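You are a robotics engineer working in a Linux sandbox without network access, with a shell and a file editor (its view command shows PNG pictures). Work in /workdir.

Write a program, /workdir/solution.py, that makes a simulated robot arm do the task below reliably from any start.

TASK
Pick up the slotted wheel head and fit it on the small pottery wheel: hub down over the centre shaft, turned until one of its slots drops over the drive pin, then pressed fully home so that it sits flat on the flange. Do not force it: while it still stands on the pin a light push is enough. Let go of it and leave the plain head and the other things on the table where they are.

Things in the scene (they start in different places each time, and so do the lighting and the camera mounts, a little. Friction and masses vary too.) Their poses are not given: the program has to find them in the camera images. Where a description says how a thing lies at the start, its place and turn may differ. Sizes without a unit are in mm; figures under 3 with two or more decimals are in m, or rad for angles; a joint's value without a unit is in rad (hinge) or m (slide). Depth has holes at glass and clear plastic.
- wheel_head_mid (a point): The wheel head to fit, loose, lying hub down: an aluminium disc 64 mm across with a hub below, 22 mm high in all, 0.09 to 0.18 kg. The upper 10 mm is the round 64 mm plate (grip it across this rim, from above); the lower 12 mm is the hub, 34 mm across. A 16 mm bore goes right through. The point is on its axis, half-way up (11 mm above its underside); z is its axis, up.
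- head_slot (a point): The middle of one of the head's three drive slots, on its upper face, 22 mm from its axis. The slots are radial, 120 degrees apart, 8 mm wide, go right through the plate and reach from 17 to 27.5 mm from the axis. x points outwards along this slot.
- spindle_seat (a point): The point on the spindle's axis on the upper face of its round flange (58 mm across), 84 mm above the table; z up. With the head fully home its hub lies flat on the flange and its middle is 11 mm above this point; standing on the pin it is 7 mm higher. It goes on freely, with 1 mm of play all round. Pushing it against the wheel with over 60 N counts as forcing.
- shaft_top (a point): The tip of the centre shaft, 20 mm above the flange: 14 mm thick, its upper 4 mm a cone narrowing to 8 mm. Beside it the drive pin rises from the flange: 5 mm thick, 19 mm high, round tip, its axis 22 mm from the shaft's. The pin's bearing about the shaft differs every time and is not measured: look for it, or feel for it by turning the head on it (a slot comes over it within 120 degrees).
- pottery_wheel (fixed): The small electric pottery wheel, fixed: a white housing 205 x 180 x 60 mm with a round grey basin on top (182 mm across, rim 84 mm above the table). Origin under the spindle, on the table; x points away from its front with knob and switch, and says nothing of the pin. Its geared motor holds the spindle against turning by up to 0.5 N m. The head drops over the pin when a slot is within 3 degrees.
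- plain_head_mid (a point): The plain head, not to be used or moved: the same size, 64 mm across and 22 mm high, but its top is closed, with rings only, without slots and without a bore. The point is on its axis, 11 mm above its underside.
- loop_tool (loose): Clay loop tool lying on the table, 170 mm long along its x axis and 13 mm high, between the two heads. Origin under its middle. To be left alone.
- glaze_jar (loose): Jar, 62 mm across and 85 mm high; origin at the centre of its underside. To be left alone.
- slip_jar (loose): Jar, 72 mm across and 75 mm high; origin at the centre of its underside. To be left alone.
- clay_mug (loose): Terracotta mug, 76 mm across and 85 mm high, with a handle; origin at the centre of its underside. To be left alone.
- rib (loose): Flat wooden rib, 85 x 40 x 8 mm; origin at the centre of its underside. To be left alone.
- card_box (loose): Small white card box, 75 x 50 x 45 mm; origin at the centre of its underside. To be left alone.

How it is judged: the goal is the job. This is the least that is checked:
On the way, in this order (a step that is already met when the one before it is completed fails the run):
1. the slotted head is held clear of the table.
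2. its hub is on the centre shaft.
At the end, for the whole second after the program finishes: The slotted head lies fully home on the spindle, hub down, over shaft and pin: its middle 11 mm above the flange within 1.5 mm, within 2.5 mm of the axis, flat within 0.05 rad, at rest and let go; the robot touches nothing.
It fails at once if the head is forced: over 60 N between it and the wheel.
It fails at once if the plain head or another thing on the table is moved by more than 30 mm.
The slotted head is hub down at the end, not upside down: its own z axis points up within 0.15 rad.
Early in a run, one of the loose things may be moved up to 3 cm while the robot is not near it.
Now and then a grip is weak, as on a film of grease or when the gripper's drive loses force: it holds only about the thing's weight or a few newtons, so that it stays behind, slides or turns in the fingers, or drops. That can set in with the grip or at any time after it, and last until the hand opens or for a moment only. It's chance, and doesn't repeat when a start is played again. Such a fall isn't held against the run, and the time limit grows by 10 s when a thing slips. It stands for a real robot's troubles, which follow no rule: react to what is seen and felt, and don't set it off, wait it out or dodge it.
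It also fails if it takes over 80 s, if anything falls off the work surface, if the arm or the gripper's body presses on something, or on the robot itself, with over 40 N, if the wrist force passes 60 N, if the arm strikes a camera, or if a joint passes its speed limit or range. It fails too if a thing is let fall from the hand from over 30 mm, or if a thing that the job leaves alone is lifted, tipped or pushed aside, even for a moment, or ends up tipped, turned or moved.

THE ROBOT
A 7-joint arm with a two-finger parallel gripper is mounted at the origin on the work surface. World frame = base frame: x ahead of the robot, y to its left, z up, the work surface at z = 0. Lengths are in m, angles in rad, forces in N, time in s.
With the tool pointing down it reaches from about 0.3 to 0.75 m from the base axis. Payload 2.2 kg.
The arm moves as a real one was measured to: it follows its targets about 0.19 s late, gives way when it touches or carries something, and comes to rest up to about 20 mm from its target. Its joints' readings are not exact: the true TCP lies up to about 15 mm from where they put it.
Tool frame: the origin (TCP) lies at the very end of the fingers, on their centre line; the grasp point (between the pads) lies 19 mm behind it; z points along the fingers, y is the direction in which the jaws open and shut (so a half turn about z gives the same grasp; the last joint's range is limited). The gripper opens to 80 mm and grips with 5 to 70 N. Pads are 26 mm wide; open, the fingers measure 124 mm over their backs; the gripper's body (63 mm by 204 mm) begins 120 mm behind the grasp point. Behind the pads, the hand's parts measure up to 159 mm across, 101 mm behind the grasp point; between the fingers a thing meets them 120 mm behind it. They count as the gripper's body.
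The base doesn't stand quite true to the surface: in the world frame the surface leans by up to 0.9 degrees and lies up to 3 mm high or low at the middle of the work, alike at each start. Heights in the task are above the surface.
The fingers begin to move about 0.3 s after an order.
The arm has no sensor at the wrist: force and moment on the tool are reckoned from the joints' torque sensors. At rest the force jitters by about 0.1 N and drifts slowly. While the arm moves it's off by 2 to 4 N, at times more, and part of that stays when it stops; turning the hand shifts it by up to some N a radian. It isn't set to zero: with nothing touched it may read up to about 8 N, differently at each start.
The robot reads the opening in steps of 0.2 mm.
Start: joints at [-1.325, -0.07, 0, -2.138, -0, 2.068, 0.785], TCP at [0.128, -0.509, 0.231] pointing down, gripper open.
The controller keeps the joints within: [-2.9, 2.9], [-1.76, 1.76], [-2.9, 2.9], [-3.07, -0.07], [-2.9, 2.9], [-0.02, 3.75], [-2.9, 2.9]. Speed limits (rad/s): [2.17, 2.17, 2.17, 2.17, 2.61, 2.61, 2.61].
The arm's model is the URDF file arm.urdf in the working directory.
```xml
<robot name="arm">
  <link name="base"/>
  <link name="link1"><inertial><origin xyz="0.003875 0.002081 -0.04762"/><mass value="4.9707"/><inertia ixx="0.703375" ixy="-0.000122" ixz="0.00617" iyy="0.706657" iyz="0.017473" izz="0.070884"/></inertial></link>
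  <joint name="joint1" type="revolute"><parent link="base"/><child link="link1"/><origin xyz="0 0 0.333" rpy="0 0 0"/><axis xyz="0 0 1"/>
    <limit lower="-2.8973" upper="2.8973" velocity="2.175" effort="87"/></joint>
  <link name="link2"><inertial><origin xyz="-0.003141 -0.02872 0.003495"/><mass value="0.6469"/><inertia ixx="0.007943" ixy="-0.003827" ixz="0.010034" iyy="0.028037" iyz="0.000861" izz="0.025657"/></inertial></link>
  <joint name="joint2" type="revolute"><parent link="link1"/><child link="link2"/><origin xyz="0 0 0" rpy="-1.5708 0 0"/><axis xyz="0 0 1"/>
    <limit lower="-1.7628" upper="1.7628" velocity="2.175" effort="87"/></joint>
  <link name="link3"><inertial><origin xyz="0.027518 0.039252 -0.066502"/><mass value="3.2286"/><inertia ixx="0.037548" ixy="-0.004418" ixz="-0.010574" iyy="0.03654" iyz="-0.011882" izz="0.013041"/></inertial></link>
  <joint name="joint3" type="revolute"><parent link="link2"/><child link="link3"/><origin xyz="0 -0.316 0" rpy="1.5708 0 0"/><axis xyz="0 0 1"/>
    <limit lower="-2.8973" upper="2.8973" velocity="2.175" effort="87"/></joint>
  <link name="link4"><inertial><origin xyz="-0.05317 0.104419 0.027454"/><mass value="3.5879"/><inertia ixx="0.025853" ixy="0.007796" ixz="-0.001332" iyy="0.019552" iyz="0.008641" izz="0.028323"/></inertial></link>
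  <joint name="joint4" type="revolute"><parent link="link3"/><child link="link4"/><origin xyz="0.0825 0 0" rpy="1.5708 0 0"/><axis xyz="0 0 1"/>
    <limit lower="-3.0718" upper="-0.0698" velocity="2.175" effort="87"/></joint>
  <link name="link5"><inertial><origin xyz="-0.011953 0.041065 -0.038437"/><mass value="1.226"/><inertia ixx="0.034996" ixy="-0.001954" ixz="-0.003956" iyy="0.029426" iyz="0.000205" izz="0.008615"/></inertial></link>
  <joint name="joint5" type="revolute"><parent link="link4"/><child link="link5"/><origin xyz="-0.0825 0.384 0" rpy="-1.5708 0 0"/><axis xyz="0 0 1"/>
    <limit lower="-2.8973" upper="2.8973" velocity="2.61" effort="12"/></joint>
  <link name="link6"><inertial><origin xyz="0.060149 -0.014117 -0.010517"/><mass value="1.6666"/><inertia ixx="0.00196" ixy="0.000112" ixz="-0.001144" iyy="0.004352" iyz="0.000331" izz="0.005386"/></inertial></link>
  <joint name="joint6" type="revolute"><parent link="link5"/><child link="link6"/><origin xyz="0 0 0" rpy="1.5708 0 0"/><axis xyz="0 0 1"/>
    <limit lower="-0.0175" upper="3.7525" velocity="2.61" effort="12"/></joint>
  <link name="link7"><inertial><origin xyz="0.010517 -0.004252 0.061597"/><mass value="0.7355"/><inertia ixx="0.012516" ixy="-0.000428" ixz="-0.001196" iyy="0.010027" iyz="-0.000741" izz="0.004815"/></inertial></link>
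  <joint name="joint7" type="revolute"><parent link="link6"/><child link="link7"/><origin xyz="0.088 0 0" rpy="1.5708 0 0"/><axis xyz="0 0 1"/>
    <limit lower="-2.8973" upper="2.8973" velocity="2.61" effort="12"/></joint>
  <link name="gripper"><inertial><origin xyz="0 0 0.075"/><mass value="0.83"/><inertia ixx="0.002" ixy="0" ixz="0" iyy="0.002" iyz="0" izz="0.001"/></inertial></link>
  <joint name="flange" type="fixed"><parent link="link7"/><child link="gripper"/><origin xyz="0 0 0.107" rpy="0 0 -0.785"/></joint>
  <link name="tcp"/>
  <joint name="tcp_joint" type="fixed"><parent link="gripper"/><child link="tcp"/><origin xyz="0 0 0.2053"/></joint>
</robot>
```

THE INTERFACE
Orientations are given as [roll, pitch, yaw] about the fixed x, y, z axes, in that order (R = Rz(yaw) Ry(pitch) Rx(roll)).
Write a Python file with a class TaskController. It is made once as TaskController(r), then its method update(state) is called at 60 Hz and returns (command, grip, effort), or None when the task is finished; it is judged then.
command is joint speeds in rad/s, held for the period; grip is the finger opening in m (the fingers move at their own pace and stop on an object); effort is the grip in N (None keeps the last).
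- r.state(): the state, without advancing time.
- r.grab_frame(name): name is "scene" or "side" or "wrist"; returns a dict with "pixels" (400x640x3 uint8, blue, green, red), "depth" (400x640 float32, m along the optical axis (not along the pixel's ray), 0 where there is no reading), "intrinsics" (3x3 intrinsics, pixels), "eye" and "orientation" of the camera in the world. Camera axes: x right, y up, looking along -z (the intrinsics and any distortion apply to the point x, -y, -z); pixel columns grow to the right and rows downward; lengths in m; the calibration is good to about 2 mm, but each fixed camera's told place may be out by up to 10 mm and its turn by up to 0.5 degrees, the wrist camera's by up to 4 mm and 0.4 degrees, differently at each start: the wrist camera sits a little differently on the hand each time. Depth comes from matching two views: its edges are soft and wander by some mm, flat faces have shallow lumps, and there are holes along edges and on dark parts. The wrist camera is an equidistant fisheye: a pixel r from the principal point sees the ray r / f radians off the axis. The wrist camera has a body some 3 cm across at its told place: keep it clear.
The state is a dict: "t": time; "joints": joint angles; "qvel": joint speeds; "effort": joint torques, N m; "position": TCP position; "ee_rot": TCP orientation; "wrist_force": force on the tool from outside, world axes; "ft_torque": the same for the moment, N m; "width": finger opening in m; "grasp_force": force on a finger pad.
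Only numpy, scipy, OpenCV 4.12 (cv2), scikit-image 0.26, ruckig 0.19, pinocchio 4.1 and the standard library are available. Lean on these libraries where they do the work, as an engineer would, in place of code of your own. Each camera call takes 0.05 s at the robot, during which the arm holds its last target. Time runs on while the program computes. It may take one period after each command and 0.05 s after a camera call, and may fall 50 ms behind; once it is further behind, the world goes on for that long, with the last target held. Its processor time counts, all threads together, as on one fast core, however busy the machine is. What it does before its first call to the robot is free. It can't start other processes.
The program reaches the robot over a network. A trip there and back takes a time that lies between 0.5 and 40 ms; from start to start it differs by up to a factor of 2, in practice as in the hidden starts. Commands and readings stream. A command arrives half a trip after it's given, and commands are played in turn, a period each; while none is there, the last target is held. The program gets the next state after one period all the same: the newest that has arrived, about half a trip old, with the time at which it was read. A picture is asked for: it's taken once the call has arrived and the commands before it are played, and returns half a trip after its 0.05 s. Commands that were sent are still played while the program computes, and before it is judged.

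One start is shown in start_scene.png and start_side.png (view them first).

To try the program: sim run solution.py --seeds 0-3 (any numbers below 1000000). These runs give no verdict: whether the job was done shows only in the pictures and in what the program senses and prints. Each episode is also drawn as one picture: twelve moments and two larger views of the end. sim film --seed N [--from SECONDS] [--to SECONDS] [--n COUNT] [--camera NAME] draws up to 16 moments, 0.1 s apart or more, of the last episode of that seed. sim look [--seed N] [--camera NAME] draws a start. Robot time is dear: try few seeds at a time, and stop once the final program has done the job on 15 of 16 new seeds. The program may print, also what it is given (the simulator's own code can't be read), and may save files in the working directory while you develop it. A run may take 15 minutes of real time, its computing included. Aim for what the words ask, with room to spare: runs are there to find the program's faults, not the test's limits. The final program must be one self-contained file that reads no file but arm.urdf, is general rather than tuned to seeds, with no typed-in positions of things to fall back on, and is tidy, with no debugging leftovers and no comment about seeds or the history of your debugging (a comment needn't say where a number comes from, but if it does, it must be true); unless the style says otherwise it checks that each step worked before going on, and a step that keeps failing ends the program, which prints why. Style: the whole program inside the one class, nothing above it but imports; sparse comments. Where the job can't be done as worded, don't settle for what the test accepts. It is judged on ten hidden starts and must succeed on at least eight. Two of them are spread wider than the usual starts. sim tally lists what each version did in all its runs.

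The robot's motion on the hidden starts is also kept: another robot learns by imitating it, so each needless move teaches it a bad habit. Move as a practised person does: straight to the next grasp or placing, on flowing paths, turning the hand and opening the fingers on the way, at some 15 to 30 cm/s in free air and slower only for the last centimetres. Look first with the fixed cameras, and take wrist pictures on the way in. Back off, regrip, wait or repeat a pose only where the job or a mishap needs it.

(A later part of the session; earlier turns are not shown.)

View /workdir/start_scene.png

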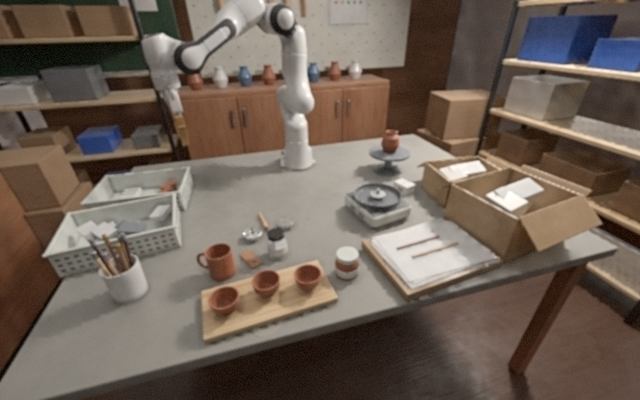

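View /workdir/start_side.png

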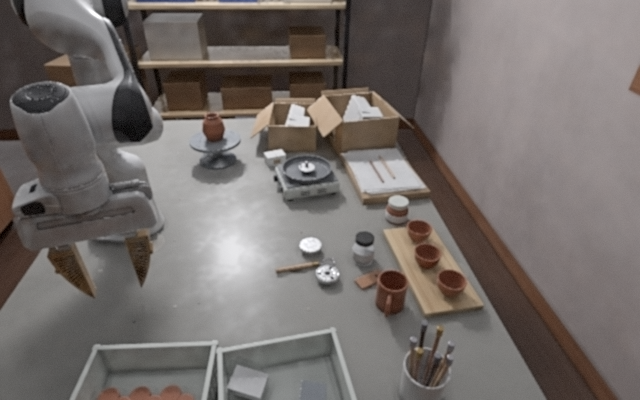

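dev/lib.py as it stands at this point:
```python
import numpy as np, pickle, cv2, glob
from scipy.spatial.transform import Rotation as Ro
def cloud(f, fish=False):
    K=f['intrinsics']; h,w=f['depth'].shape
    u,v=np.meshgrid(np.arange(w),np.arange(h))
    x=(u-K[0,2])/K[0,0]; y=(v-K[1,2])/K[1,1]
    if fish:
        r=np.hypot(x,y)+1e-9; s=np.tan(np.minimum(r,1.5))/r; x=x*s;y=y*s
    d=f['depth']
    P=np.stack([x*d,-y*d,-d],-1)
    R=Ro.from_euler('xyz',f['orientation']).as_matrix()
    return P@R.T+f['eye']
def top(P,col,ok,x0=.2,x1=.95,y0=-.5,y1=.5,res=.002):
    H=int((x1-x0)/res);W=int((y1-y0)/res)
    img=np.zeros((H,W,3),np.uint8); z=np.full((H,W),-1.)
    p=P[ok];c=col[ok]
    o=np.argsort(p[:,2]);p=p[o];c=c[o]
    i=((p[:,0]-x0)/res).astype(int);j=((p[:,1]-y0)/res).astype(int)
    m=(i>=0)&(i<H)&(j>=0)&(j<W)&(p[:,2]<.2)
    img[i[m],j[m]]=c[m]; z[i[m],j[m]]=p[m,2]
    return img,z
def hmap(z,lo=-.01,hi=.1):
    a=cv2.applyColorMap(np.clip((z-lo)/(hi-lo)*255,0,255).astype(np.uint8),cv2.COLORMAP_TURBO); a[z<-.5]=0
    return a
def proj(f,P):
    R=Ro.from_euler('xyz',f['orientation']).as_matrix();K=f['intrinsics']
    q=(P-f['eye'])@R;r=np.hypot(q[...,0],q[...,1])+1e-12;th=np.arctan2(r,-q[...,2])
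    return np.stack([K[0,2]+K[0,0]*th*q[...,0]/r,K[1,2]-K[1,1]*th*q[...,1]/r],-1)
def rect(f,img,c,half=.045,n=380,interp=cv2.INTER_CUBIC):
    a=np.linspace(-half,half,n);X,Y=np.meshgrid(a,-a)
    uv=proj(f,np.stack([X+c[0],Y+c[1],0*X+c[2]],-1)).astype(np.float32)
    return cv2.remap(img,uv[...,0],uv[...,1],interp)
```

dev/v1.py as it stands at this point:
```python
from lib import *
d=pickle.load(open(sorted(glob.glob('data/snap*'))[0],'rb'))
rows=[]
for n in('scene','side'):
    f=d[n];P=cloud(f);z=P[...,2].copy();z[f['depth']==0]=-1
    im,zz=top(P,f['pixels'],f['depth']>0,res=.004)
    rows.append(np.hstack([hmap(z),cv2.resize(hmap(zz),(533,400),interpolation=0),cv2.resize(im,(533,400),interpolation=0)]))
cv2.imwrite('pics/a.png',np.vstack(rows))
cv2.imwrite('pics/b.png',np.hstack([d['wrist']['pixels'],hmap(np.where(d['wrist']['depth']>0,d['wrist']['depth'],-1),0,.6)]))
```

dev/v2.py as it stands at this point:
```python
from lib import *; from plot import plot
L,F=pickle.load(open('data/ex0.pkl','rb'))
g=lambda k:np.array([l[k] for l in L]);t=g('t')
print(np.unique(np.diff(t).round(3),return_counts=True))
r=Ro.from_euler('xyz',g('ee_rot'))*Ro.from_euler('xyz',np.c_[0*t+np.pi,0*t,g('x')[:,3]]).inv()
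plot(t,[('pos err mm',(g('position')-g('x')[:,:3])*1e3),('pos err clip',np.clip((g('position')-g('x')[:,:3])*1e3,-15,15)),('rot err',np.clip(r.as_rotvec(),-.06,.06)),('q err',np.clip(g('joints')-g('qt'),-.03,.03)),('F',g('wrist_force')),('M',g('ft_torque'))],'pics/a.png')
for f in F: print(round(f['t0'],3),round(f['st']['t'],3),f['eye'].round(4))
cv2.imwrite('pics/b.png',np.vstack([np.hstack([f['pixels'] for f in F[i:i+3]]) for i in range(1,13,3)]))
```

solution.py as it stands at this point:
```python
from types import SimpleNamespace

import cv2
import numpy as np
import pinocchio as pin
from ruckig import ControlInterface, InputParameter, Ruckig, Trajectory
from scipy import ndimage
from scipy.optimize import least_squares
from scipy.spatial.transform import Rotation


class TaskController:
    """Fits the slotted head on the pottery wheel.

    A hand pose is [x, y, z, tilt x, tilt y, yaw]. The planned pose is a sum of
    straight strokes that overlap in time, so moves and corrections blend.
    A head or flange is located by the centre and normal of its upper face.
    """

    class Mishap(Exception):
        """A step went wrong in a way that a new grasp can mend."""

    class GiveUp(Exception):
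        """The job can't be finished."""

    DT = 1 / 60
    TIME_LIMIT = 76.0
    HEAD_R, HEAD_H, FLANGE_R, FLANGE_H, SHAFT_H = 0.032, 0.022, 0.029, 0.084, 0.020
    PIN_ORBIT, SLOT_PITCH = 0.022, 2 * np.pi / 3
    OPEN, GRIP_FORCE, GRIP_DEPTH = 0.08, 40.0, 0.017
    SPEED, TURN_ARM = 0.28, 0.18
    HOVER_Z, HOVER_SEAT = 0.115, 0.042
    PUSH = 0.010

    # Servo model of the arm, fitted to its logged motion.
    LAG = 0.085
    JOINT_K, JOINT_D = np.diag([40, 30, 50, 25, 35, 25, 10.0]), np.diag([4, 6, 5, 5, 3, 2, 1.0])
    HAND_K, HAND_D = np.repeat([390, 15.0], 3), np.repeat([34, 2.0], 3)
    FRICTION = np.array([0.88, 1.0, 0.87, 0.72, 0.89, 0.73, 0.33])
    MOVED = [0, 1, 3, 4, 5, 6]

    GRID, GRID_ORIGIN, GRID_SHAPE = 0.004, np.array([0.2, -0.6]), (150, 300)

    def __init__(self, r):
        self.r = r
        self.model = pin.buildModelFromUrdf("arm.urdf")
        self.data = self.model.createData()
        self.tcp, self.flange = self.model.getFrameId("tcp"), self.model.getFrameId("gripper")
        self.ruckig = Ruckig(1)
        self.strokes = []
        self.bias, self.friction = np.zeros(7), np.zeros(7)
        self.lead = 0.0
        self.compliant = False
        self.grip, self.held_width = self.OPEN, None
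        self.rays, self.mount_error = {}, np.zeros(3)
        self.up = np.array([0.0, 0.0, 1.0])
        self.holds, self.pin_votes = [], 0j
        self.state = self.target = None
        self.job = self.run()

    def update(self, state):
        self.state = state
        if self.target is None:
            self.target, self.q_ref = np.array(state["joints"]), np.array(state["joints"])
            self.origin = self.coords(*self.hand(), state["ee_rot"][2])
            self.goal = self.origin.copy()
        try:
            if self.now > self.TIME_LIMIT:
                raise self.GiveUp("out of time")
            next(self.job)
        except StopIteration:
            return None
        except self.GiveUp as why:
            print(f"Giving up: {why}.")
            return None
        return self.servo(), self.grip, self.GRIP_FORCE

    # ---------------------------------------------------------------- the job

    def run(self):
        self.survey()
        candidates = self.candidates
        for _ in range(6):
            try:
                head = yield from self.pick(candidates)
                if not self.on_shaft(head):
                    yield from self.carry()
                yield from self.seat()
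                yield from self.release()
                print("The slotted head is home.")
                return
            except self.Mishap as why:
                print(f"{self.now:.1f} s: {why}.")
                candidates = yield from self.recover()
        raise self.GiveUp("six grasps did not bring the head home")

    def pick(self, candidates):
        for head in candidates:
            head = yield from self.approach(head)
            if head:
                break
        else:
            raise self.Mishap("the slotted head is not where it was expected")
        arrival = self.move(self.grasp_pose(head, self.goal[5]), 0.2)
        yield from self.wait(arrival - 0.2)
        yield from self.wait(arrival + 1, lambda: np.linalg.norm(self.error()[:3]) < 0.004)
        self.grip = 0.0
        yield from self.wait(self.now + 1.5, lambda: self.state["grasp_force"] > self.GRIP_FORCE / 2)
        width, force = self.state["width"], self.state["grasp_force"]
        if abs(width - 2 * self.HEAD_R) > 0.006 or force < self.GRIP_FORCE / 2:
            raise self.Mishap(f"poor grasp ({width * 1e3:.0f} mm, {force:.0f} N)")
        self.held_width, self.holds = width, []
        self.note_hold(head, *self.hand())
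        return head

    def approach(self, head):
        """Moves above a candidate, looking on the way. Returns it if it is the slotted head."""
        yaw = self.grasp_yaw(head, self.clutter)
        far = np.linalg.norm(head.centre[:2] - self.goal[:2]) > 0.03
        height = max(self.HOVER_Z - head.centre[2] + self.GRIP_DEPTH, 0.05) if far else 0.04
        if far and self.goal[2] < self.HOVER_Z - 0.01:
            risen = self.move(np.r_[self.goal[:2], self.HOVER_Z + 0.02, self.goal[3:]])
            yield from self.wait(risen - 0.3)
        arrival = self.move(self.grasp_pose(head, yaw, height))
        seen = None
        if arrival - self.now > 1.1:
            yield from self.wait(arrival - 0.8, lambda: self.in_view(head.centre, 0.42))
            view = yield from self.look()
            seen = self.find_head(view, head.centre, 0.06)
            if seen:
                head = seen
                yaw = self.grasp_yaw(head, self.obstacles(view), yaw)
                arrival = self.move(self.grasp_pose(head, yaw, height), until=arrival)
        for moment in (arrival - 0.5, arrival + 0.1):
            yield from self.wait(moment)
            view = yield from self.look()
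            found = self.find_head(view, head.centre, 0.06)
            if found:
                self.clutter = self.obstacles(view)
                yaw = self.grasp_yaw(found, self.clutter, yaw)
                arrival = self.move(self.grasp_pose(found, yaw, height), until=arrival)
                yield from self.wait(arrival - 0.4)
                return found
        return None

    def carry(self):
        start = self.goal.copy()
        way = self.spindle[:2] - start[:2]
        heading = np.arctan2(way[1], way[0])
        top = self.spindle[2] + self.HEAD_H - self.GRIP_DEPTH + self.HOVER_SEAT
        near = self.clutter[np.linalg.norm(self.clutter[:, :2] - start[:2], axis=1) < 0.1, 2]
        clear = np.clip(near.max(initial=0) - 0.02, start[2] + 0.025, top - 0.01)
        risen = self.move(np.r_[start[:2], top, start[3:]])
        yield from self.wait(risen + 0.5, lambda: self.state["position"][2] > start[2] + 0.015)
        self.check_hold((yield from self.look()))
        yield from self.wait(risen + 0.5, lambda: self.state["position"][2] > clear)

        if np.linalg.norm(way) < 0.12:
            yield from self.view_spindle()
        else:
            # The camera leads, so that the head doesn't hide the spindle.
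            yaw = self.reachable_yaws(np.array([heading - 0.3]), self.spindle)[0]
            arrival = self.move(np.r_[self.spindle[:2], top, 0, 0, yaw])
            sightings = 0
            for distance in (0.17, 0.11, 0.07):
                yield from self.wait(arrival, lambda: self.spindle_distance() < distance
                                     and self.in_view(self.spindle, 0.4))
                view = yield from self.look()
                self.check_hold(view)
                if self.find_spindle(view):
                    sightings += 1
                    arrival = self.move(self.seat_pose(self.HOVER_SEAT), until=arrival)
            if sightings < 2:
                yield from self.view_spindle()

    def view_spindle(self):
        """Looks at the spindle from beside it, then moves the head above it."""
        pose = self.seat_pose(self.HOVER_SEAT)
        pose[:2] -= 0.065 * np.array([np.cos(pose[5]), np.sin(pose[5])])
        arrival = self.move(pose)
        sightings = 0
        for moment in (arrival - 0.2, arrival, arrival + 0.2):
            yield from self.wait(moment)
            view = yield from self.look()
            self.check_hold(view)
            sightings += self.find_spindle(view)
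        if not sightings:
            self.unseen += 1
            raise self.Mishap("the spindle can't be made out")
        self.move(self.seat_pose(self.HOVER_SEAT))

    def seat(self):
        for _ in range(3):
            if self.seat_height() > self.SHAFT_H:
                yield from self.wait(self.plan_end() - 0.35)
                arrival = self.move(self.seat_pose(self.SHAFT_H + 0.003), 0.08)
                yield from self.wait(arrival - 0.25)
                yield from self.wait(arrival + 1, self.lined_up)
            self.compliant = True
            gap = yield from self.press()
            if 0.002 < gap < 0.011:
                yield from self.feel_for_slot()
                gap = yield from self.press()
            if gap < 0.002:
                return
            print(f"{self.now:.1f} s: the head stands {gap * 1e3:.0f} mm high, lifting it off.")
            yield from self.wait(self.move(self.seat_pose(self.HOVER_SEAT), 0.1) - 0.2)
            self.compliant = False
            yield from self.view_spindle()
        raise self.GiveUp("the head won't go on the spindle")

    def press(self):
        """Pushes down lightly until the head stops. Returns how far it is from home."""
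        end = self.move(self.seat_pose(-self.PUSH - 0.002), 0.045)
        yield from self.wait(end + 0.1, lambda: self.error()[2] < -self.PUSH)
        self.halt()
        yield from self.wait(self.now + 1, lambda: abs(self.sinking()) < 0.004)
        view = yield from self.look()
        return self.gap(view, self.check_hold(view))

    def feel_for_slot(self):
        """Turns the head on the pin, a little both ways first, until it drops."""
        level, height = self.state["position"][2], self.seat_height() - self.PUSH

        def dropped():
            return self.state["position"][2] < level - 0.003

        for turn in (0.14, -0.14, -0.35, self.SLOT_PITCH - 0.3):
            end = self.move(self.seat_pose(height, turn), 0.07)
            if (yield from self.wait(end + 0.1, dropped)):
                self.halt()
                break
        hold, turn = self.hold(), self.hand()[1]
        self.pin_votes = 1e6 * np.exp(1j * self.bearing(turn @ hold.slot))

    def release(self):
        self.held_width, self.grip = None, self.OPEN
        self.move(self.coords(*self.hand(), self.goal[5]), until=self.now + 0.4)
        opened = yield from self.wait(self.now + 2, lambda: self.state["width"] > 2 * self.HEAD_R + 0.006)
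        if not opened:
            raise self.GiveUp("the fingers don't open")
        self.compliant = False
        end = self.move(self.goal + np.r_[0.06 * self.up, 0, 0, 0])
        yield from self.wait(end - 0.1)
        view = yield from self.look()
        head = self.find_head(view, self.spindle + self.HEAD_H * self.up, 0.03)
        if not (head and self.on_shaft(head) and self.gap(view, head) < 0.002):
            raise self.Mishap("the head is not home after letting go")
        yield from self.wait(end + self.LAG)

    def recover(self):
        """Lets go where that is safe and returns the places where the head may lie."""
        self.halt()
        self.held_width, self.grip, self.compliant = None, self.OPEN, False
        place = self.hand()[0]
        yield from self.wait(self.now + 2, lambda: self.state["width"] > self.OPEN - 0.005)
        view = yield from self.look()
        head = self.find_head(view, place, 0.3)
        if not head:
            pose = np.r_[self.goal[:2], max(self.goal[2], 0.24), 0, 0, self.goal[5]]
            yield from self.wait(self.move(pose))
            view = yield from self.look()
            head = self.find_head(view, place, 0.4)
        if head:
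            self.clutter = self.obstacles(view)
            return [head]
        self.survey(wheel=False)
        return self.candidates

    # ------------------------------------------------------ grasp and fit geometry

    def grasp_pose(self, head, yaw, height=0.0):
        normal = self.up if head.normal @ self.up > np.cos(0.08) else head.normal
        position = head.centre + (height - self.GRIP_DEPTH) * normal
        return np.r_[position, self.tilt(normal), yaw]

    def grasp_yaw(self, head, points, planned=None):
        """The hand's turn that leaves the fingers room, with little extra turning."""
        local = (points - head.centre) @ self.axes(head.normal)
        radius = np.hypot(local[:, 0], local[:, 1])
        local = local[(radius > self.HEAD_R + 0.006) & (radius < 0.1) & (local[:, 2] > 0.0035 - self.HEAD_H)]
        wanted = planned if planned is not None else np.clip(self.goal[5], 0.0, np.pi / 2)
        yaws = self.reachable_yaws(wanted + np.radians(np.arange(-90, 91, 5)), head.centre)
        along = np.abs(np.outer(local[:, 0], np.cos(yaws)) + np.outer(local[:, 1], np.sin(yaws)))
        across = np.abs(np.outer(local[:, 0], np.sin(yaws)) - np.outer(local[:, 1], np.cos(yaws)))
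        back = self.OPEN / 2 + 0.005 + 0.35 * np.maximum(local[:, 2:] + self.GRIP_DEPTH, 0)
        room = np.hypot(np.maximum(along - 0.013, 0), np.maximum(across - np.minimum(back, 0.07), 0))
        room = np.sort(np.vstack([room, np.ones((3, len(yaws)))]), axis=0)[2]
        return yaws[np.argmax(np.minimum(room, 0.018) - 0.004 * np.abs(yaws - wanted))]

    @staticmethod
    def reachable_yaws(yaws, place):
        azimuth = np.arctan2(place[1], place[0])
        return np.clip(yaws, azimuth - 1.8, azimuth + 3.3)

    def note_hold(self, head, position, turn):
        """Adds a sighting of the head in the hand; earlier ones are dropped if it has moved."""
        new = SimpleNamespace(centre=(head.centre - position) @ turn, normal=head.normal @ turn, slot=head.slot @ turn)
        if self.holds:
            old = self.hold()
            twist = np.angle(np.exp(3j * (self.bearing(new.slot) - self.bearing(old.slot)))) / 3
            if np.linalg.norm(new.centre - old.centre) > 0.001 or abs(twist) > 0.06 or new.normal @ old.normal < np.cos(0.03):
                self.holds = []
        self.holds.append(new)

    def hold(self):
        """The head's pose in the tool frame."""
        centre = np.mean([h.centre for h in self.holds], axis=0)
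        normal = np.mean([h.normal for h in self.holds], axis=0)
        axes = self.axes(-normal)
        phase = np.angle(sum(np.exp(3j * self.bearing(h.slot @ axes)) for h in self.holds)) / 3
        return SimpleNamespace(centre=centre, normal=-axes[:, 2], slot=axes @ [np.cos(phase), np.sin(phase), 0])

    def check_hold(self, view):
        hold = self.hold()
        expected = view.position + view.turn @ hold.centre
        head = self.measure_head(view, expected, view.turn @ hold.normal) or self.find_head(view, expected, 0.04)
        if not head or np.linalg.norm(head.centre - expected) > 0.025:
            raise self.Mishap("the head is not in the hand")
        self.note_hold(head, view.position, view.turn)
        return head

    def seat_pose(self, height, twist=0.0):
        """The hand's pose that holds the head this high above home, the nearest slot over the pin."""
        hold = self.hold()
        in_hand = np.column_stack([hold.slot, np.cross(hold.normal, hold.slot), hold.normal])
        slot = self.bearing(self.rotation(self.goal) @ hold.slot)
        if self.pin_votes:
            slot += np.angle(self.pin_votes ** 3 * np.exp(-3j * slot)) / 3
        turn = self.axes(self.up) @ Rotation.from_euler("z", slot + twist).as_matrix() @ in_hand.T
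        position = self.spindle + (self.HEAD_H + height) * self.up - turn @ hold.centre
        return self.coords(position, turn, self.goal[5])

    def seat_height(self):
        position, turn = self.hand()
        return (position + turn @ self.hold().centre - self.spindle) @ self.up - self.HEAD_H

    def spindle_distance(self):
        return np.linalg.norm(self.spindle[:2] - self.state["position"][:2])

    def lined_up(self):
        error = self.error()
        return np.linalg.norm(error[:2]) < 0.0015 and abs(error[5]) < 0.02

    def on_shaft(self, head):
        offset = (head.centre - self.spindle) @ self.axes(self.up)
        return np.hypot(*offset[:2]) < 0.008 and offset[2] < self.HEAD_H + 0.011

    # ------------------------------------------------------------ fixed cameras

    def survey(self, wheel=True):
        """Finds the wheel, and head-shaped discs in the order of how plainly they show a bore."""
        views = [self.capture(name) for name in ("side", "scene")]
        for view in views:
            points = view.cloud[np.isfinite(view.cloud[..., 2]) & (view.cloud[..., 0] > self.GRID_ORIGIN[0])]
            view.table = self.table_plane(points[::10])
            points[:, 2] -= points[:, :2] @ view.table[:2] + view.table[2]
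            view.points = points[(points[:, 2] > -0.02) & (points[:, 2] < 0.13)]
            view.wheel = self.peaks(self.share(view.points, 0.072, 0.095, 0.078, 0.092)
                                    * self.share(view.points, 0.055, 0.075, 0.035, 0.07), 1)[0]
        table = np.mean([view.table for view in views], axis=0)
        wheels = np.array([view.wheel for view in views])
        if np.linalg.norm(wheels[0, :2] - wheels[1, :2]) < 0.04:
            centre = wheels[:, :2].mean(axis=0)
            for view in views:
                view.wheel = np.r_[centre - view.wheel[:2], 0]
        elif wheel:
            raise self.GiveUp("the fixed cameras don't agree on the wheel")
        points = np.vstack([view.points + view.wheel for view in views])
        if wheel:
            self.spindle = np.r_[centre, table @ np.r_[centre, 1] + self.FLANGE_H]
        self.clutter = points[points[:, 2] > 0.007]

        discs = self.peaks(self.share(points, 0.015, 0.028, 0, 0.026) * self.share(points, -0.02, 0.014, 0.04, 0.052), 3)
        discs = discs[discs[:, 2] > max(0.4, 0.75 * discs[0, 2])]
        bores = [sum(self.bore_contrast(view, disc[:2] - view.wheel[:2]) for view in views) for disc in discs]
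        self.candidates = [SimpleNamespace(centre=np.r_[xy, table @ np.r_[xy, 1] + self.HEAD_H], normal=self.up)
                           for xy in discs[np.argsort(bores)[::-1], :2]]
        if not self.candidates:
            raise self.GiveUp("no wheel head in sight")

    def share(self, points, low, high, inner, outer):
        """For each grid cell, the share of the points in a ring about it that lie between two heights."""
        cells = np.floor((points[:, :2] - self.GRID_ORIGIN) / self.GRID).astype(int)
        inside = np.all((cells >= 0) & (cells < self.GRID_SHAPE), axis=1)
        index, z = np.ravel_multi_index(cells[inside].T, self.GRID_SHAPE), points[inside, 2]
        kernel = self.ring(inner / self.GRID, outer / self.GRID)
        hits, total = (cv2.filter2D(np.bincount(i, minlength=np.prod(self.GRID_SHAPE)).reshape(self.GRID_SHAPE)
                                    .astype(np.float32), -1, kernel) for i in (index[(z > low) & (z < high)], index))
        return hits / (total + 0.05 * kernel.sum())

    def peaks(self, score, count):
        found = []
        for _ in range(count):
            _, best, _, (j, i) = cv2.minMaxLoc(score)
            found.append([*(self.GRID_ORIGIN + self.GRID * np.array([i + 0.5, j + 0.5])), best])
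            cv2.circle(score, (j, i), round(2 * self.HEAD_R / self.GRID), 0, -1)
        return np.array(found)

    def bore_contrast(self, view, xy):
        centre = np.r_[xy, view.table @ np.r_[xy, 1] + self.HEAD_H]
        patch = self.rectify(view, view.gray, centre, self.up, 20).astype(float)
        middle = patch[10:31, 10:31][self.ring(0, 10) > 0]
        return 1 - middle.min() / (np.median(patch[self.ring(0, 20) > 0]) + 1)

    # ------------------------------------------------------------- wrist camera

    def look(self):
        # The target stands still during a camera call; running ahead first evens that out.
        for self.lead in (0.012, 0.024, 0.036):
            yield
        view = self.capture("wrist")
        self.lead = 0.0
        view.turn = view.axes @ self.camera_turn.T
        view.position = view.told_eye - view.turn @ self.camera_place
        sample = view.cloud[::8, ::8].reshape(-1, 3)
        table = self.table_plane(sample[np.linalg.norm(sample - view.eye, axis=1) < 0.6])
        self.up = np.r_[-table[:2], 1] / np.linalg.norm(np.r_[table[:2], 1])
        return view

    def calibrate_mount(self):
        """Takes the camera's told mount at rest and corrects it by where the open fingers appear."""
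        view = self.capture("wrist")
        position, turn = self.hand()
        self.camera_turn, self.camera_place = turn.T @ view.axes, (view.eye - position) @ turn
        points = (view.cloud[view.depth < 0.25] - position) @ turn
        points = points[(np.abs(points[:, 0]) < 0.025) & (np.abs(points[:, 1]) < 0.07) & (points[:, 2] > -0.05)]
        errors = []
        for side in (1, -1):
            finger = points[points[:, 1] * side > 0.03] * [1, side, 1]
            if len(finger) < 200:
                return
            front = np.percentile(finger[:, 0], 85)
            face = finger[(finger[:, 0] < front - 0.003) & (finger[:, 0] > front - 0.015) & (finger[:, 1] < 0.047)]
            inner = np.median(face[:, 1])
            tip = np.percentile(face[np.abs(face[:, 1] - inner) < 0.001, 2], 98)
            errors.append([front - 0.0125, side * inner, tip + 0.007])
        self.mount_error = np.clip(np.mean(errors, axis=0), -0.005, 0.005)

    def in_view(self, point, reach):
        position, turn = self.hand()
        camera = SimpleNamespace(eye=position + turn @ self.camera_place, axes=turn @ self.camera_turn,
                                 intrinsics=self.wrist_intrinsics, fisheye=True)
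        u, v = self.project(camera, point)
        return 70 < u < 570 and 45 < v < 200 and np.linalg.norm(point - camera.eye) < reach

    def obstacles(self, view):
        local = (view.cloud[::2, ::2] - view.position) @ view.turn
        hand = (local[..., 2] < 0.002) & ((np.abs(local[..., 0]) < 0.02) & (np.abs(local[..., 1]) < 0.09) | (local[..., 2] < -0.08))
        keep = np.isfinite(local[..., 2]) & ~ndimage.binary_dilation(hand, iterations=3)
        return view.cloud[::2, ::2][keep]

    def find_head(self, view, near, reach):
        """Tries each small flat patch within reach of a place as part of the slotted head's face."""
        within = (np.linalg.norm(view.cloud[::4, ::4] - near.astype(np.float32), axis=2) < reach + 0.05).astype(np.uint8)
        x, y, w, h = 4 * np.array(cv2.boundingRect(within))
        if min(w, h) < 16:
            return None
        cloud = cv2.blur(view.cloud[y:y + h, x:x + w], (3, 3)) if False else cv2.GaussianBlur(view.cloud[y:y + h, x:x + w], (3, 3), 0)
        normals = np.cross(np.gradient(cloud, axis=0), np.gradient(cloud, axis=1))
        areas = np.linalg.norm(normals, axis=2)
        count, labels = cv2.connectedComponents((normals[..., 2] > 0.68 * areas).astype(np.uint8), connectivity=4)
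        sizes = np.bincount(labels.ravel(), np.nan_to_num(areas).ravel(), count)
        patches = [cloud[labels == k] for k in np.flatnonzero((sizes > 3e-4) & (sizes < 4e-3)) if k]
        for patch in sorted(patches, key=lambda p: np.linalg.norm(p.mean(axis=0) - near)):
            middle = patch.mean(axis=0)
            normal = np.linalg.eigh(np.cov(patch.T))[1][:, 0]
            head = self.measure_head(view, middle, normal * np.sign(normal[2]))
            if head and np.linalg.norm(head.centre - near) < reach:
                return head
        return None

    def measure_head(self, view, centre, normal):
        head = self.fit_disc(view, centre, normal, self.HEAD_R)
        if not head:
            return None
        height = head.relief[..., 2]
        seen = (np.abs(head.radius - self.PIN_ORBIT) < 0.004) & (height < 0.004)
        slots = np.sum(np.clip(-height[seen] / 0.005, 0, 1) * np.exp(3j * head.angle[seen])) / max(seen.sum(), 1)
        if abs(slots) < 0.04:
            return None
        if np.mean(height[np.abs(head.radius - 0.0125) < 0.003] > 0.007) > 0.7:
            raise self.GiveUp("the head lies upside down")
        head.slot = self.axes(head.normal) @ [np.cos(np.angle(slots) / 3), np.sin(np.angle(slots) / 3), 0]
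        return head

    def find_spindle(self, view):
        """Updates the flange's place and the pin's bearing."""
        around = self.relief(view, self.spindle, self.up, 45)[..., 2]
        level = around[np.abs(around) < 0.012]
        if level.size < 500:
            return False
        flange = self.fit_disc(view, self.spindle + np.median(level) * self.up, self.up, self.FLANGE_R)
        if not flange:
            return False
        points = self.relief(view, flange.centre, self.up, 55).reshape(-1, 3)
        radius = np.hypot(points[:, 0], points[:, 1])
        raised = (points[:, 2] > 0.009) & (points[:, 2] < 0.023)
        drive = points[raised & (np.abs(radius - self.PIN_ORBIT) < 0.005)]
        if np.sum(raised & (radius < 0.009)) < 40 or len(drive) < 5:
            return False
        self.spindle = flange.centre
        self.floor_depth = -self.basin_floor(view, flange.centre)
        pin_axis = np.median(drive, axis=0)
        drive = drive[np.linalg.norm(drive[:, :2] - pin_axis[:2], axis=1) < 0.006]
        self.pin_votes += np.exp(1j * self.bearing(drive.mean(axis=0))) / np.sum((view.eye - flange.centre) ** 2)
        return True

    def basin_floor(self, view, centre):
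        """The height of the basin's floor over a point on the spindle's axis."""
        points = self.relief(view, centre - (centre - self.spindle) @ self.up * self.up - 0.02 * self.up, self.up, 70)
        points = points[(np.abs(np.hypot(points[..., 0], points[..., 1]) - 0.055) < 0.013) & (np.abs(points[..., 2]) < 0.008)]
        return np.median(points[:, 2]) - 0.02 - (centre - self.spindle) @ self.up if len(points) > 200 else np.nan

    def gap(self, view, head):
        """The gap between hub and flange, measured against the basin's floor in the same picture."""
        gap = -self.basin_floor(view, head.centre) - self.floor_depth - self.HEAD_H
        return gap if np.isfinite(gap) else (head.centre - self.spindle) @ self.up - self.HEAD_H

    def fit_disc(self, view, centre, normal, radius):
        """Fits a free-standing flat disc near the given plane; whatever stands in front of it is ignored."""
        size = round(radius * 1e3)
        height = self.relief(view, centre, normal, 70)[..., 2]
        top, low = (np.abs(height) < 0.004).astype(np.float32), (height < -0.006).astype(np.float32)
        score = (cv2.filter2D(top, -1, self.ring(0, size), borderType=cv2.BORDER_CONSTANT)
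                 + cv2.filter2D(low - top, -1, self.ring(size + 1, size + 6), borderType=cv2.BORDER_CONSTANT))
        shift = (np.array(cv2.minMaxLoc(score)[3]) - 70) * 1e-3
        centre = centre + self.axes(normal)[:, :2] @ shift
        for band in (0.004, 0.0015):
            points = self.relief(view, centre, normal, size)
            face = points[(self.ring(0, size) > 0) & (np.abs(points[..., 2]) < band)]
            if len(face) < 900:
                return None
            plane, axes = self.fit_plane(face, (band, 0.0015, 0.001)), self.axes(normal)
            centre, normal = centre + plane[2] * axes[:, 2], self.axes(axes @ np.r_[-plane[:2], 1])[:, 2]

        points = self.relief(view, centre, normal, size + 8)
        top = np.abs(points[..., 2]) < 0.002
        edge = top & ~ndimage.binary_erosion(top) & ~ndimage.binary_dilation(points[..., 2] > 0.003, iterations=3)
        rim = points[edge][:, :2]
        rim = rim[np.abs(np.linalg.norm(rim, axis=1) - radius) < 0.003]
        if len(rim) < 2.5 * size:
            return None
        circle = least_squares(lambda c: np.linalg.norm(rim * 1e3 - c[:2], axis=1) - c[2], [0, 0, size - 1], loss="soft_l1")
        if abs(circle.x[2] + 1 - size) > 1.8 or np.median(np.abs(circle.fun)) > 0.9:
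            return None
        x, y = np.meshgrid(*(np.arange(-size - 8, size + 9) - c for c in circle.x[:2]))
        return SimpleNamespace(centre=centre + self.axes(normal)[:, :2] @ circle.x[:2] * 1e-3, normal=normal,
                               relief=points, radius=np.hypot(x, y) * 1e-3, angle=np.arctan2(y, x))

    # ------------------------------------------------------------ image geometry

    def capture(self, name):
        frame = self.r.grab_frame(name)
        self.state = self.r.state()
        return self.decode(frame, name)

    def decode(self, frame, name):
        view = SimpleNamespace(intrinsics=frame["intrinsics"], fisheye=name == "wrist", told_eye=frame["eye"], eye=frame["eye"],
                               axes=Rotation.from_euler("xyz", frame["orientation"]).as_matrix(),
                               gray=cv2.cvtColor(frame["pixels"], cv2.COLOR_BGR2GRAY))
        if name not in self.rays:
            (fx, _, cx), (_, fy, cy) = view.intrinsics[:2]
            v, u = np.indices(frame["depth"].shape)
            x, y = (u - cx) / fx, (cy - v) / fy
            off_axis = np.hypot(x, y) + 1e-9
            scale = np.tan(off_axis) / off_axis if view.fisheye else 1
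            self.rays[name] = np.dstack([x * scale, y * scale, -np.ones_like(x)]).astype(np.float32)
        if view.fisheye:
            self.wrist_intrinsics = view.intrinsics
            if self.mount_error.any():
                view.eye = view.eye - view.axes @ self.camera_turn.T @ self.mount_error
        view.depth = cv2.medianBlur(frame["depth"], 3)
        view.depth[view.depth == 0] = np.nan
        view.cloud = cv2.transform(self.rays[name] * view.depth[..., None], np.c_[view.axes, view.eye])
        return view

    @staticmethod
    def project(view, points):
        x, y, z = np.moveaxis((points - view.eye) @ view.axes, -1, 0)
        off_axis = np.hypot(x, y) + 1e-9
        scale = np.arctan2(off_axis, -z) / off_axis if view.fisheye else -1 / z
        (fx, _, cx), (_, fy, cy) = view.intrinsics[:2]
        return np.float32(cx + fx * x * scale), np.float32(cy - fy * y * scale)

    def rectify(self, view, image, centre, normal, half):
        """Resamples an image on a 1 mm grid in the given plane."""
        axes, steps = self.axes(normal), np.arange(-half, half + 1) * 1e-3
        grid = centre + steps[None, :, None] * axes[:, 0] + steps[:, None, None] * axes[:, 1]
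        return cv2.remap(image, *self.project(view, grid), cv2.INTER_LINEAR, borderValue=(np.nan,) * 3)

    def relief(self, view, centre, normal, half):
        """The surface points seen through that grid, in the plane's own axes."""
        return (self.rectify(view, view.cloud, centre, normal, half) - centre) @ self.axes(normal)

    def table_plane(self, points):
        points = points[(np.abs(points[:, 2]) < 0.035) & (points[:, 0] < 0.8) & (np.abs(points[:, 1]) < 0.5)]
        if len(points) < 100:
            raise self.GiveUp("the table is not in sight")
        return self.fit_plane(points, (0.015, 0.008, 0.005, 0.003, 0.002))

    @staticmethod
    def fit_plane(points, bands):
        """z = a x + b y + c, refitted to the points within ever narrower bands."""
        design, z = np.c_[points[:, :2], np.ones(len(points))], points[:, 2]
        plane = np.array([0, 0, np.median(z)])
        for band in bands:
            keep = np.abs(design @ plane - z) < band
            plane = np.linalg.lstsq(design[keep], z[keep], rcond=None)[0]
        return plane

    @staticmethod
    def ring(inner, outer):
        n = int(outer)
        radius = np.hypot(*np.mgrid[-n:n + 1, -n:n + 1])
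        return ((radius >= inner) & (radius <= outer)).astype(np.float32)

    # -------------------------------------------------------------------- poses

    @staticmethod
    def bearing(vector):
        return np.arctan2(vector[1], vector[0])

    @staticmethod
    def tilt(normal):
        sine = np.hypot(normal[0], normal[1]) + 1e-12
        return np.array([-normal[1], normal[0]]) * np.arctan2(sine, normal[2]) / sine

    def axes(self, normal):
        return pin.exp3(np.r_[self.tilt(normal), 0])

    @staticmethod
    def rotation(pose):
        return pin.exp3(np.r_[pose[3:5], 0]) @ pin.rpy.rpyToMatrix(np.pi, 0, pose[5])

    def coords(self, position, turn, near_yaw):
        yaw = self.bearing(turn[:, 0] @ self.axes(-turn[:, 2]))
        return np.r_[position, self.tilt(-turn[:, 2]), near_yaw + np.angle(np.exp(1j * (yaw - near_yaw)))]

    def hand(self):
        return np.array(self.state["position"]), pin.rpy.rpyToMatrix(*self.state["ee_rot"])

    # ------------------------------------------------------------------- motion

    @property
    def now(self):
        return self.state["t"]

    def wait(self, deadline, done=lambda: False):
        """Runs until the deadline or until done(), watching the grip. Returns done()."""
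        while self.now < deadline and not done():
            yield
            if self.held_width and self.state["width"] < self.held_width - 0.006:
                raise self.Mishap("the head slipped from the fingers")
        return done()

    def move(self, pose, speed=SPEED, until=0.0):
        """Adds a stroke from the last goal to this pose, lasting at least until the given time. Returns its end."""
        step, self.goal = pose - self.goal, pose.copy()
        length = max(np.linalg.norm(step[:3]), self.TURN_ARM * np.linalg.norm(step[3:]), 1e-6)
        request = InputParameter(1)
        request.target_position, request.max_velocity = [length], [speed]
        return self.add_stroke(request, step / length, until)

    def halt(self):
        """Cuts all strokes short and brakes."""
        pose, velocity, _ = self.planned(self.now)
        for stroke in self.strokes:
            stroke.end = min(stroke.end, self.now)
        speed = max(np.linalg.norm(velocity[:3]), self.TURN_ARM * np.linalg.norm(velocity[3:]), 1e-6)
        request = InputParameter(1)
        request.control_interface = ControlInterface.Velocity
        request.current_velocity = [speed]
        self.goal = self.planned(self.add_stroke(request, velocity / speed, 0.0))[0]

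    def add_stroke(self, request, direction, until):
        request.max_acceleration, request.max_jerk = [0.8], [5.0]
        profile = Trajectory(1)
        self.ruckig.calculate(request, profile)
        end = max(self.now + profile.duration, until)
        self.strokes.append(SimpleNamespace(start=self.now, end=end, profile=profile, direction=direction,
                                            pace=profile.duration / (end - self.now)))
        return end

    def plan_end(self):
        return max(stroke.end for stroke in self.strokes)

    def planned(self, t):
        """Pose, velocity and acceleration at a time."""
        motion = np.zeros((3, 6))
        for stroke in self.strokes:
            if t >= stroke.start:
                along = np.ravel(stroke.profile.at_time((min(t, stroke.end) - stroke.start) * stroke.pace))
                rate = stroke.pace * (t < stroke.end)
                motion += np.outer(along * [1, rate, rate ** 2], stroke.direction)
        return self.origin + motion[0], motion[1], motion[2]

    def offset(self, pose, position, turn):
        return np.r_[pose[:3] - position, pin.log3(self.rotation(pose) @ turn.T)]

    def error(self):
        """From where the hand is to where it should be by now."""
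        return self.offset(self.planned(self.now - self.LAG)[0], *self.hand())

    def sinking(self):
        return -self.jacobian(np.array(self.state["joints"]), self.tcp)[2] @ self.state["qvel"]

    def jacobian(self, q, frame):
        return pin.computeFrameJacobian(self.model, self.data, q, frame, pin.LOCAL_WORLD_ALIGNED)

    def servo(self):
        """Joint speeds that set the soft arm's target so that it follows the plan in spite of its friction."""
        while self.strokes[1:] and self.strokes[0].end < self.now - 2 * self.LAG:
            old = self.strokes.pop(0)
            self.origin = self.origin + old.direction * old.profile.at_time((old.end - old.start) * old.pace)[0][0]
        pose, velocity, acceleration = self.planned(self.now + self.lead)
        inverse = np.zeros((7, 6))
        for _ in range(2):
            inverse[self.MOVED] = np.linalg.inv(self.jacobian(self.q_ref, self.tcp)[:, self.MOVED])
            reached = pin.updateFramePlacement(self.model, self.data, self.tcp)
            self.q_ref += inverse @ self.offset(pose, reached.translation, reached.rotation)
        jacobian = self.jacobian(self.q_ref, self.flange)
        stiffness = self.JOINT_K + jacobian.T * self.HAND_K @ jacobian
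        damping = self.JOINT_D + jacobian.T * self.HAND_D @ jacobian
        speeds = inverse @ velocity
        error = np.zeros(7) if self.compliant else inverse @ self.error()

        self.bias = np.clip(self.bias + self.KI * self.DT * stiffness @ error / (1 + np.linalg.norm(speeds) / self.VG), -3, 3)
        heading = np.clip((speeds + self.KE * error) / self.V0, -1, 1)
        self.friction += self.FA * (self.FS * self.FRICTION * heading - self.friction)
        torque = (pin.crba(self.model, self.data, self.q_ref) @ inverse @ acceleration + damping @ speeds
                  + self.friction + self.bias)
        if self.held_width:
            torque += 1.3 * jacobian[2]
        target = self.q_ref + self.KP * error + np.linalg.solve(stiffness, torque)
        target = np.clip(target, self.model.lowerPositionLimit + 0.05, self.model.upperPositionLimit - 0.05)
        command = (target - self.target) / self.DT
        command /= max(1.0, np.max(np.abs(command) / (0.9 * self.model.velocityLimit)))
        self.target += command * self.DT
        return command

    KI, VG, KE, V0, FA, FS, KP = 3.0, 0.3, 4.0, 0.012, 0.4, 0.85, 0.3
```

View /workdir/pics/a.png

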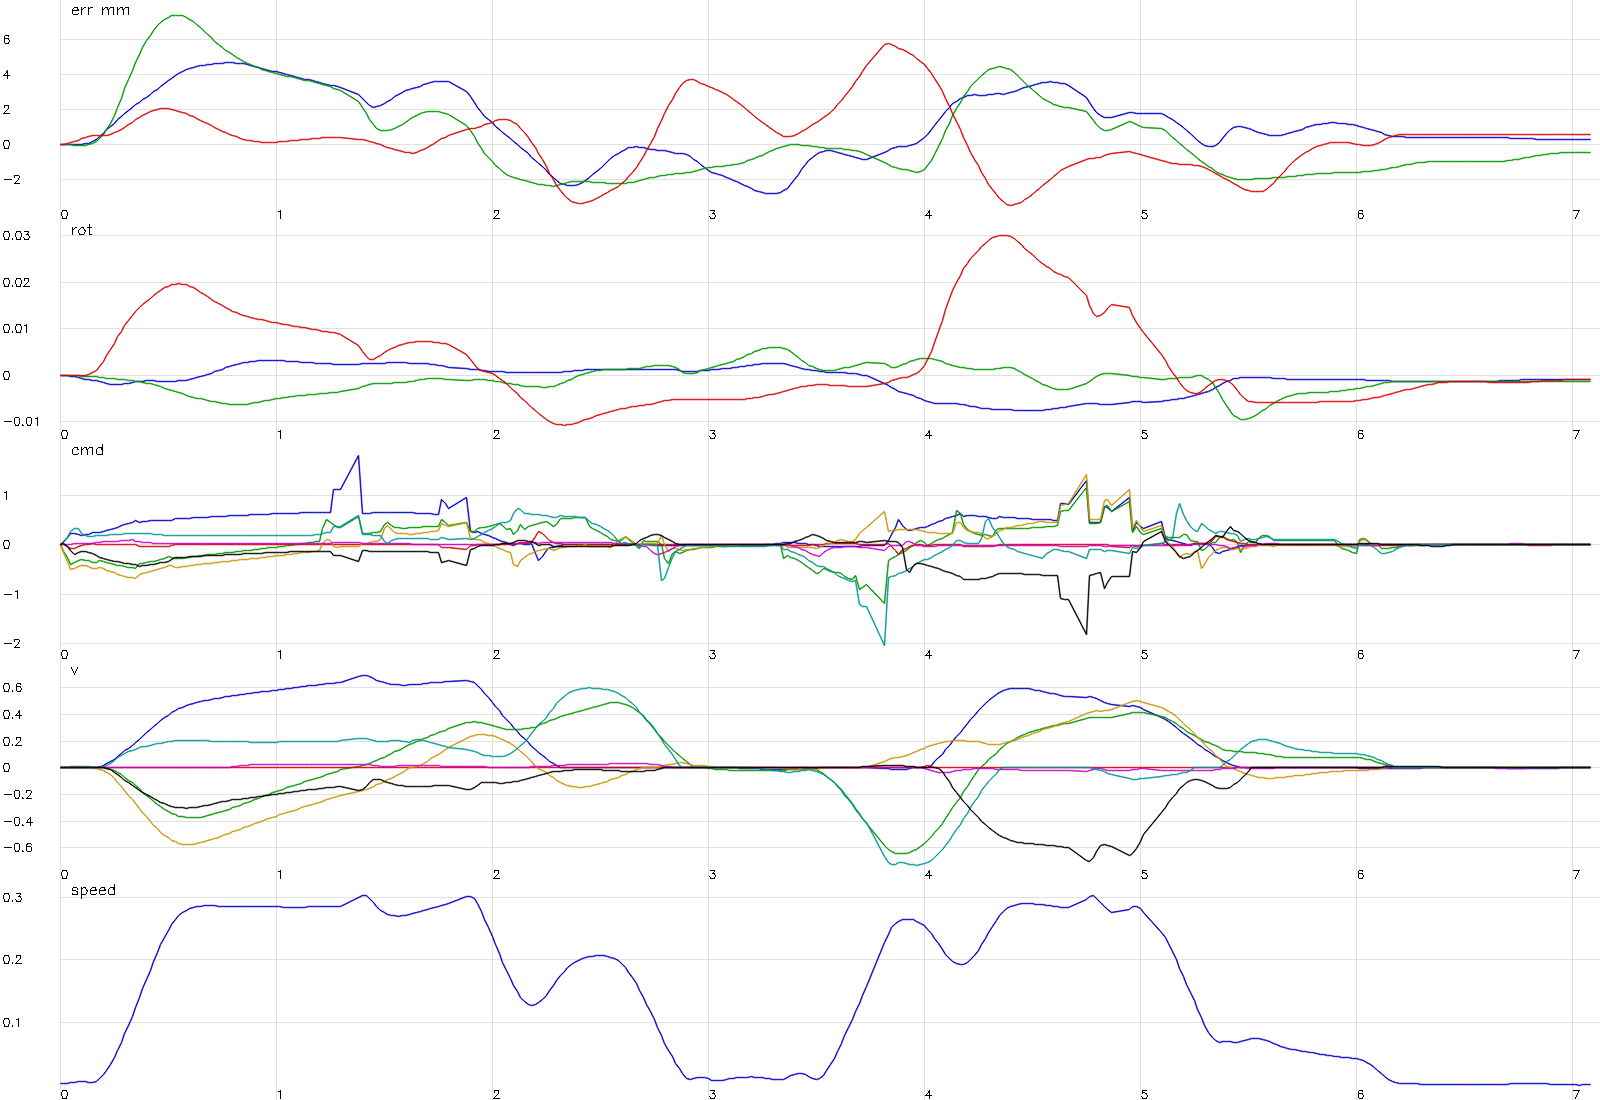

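```bash
cd /workdir; sed -i 's/LAG = 0.085/LAG = 0.105/; s/request.max_acceleration, request.max_jerk = \[0.8\], \[5.0\]/request.max_acceleration, request.max_jerk = [0.8], [5.0]/; s/        request.target_position, request.max_velocity = \[length\], \[speed\]/        request.target_position, request.max_velocity, request.min_acceleration = [length], [speed], [-0.4]/; s/cloud = cv2.blur(view.cloud\[y:y + h, x:x + w\], (3, 3)) if False else /cloud = /; s/= 3.0, 0.3, 4.0, 0.012, 0.4, 0.85, 0.3/= 4.0, 0.15, 5.0, 0.012, 0.4, 0.9, 0.6/' solution.py
OMP_NUM_THREADS=1 python dev/tune.py "[dict(KI=2.5),dict(KI=6),dict(VG=.05),dict(VG=.5),dict(KE=10),dict(FS=1),dict(KP=.3),dict(KP=1.),dict(LAG=.095),dict(LAG=.115)]"
python - <<'E'
import re
s=open('/workdir/solution.py').read()
s=s.replace("""        self.survey()
        candidates""","""        self.calibrate_mount()
        self.survey()
        candidates""").replace("            self.unseen += 1\n","")
open('/workdir/solution.py','w').write(s)
E
cat > dev/perc.py <<'E'
import sys,time;sys.path.insert(0,'/workdir')
from lib import *
from solution import TaskController as TC
np.set_printoptions(precision=4,suppress=True,linewidth=170);cv2.setNumThreads(1)
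class R:
    def grab_frame(s,n):return s.d[n]
    def state(s):return s.d['state']
def look(c):
    g=c.look()
    try:
        while 1:next(g)
    except StopIteration as e:return e.value
if __name__=='__main__':
  for fn in sorted(glob.glob('data/snap*'))[::-1]:
    r=R();r.d=pickle.load(open(fn,'rb'));c=TC(r);t=time.time();c.calibrate_mount();t1=time.time();c.survey()
    print('%.3f %.3f'%(t1-t,time.time()-t1),(c.mount_error*1e3).round(1),c.spindle,[h.centre for h in c.candidates],np.degrees(c.__dict__.get('x',0)))
  L,F=pickle.load(open('data/ex0.pkl','rb'));sp=c.spindle.copy()
  for i,f in enumerate(F):
    r.d={'wrist':f,'state':f['st']};t=time.time();v=look(c);t1=time.time()
    h=c.find_head(v,c.candidates[0].centre,.06);t2=time.time();p=c.find_head(v,c.candidates[1].centre,.06)
    c.pin_votes=0;c.spindle=sp.copy();t3=time.time();ok=c.find_spindle(v);t4=time.time()
    print(i,np.array([t1-t,t2-t1,t4-t3]).round(3),h and (h.centre,h.normal,round(np.degrees(c.bearing(h.slot)),1)),p,ok and (c.spindle,round(np.degrees(np.angle(c.pin_votes)),1),round(c.floor_depth,4)))
E
OMP_NUM_THREADS=1 python dev/perc.py
```

```text
{} xy [0.82 1.06 0.87 0.4 ] max [1.13 1.74 1.41 0.65] z0 1.5 tilt 2.4 yaw 5.0 cmd 0.073 acc 0.376
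{'KI': 2.5} xy [0.91 1.07 0.84 0.47] max [1.46 1.68 1.35 0.78] z0 1.9 tilt 2.7 yaw 3.9 cmd 0.073 acc 0.375
{'KI': 6} xy [0.77 1.02 0.81 0.31] max [1.03 1.94 1.3  0.57] z0 1.3 tilt 2.4 yaw 5.4 cmd 0.073 acc 0.378
{'VG': 0.05} xy [1.05 1.1  0.93 0.36] max [1.68 1.83 1.59 0.71] z0 2.3 tilt 3.8 yaw 3.7 cmd 0.073 acc 0.375
{'VG': 0.5} xy [0.72 0.99 0.73 0.21] max [0.93 1.84 1.12 0.37] z0 1.3 tilt 2.6 yaw 5.6 cmd 0.073 acc 0.378
{'KE': 10} xy [0.61 0.99 0.74 0.33] max [1.04 1.76 1.25 0.58] z0 1.5 tilt 2.4 yaw 4.4 cmd 0.074 acc 0.380
{'FS': 1} xy [0.88 1.   0.83 0.38] max [1.22 1.58 1.34 0.58] z0 1.7 tilt 3.0 yaw 4.4 cmd 0.075 acc 0.376
{'KP': 0.3} xy [0.91 1.1  0.88 0.37] max [1.29 1.93 1.35 0.64] z0 1.7 tilt 4.1 yaw 4.5 cmd 0.073 acc 0.372
{'KP': 1.0} xy [0.72 1.15 0.89 0.34] max [1.38 1.76 1.5  0.57] z0 1.0 tilt 3.4 yaw 4.8 cmd 0.073 acc 0.390
{'LAG': 0.095} xy [0.84 1.39 1.01 0.27] max [1.15 1.94 1.88 0.56] z0 2.0 tilt 2.5 yaw 7.8 cmd 0.073 acc 0.382
{'LAG': 0.115} xy [1.   0.99 0.83 0.31] max [1.42 2.25 1.35 0.56] z0 1.1 tilt 2.3 yaw 2.4 cmd 0.072 acc 0.370
0.124 0.359 [0.1 1.5 1.2] [0.596  0.128  0.0845] [array([ 0.382 , -0.266 ,  0.0155]), array([ 0.482 , -0.15  ,  0.0177])] 0.0
0.056 0.337 [-0.8 -1.3 -0.5] [0.55   0.2    0.0794] [array([ 0.45  , -0.19  ,  0.0151]), array([ 0.798 , -0.134 ,  0.0174]), array([ 0.51  , -0.394 ,  0.0146])] 0.0
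0.068 0.377 [-0.2 -1.1 -0.1] [0.574  0.204  0.0884] [array([ 0.522 , -0.322 ,  0.0212]), array([ 0.494 , -0.178 ,  0.0225])] 0.0
0.065 0.334 [-0.   1.2 -0.5] [0.576  0.134  0.0858] [array([ 0.55  , -0.306 ,  0.0193]), array([ 0.798 , -0.13  ,  0.0235]), array([ 0.506 , -0.13  ,  0.0206])] 0.0
0.074 0.339 [0.1 0.  2.5] [0.526  0.118  0.0745] [array([ 0.562 , -0.194 ,  0.0121]), array([ 0.502 , -0.406 ,  0.0112])] 0.0
0.080 0.359 [1. 0. 5.] [0.604 0.148 0.088] [array([ 0.434 , -0.234 ,  0.0226]), array([ 0.53  , -0.322 ,  0.0217])] 0.0
0.077 0.348 [-2.7  0.6  3.6] [0.542  0.132  0.0831] [array([ 0.562 , -0.406 ,  0.0142]), array([ 0.538 , -0.202 ,  0.0167])] 0.0
0.094 0.336 [3.  1.1 2.6] [0.594  0.184  0.0905] [array([ 0.43  , -0.114 ,  0.0255]), array([ 0.534 , -0.39  ,  0.0237])] 0.0
0.065 0.335 [-1.4 -2.8  0.4] [0.568  0.202  0.0788] [array([ 0.402 , -0.278 ,  0.0121]), array([ 0.798 , -0.19  ,  0.0143]), array([ 0.454 , -0.162 ,  0.0133])] 0.0
0.062 0.338 [-2.1  1.2  2.6] [0.574  0.122  0.0892] [array([ 0.494 , -0.074 ,  0.0248]), array([ 0.538 , -0.41  ,  0.0202])] 0.0
0 [0.005 0.002 0.026] None None False
1 [0.006 0.002 0.027] None None False
2 [0.007 0.035 0.032] (array([ 0.5125, -0.0883,  0.0266]), array([-0.0209,  0.0091,  0.9997]), np.float64(46.4)) None (array([0.589 , 0.1019, 0.0896]), np.float64(82.4), np.float64(0.019))
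3 [0.005 0.032 0.033] (array([ 0.5169, -0.1023,  0.0278]), array([-0.023 , -0.    ,  0.9997]), np.float64(46.4)) None (array([0.5913, 0.1044, 0.0916]), np.float64(81.2), np.float64(0.0189))
4 [0.005 0.033 0.034] (array([ 0.5174, -0.1016,  0.0277]), array([-0.024 , -0.0018,  0.9997]), np.float64(46.9)) None (array([0.5915, 0.1051, 0.092 ]), np.float64(86.0), np.float64(0.0189))
5 [0.006 0.033 0.035] (array([ 0.5175, -0.1014,  0.0276]), array([-0.0218, -0.0024,  0.9998]), np.float64(47.1)) None (array([0.591 , 0.1056, 0.0919]), np.float64(84.0), np.float64(0.0189))
6 [0.006 0.038 0.034] (array([ 0.5169, -0.1003,  0.0273]), array([-0.0249, -0.0044,  0.9997]), np.float64(46.9)) None (array([0.5903, 0.1061, 0.0921]), np.float64(83.0), np.float64(0.019))
7 [0.005 0.033 0.035] (array([ 0.5178, -0.1007,  0.0279]), array([-0.0278,  0.0101,  0.9996]), np.float64(43.9)) None (array([0.5919, 0.1061, 0.0918]), np.float64(83.5), np.float64(0.019))
8 [0.006 0.003 0.038] None None (array([0.5927, 0.1072, 0.0917]), np.float64(84.4), np.float64(0.019))
9 [0.005 0.003 0.034] None None (array([0.5927, 0.1071, 0.0917]), np.float64(83.2), np.float64(0.019))
10 [0.005 0.003 0.034] None None (array([0.5928, 0.1087, 0.0914]), np.float64(84.3), np.float64(0.019))
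11 [0.005 0.028 0.034] None None (array([0.5929, 0.1089, 0.0913]), np.float64(84.3), np.float64(0.019))
12 [0.005 0.002 0.034] None None (array([0.594 , 0.1088, 0.0916]), np.float64(84.1), np.float64(0.019))
```

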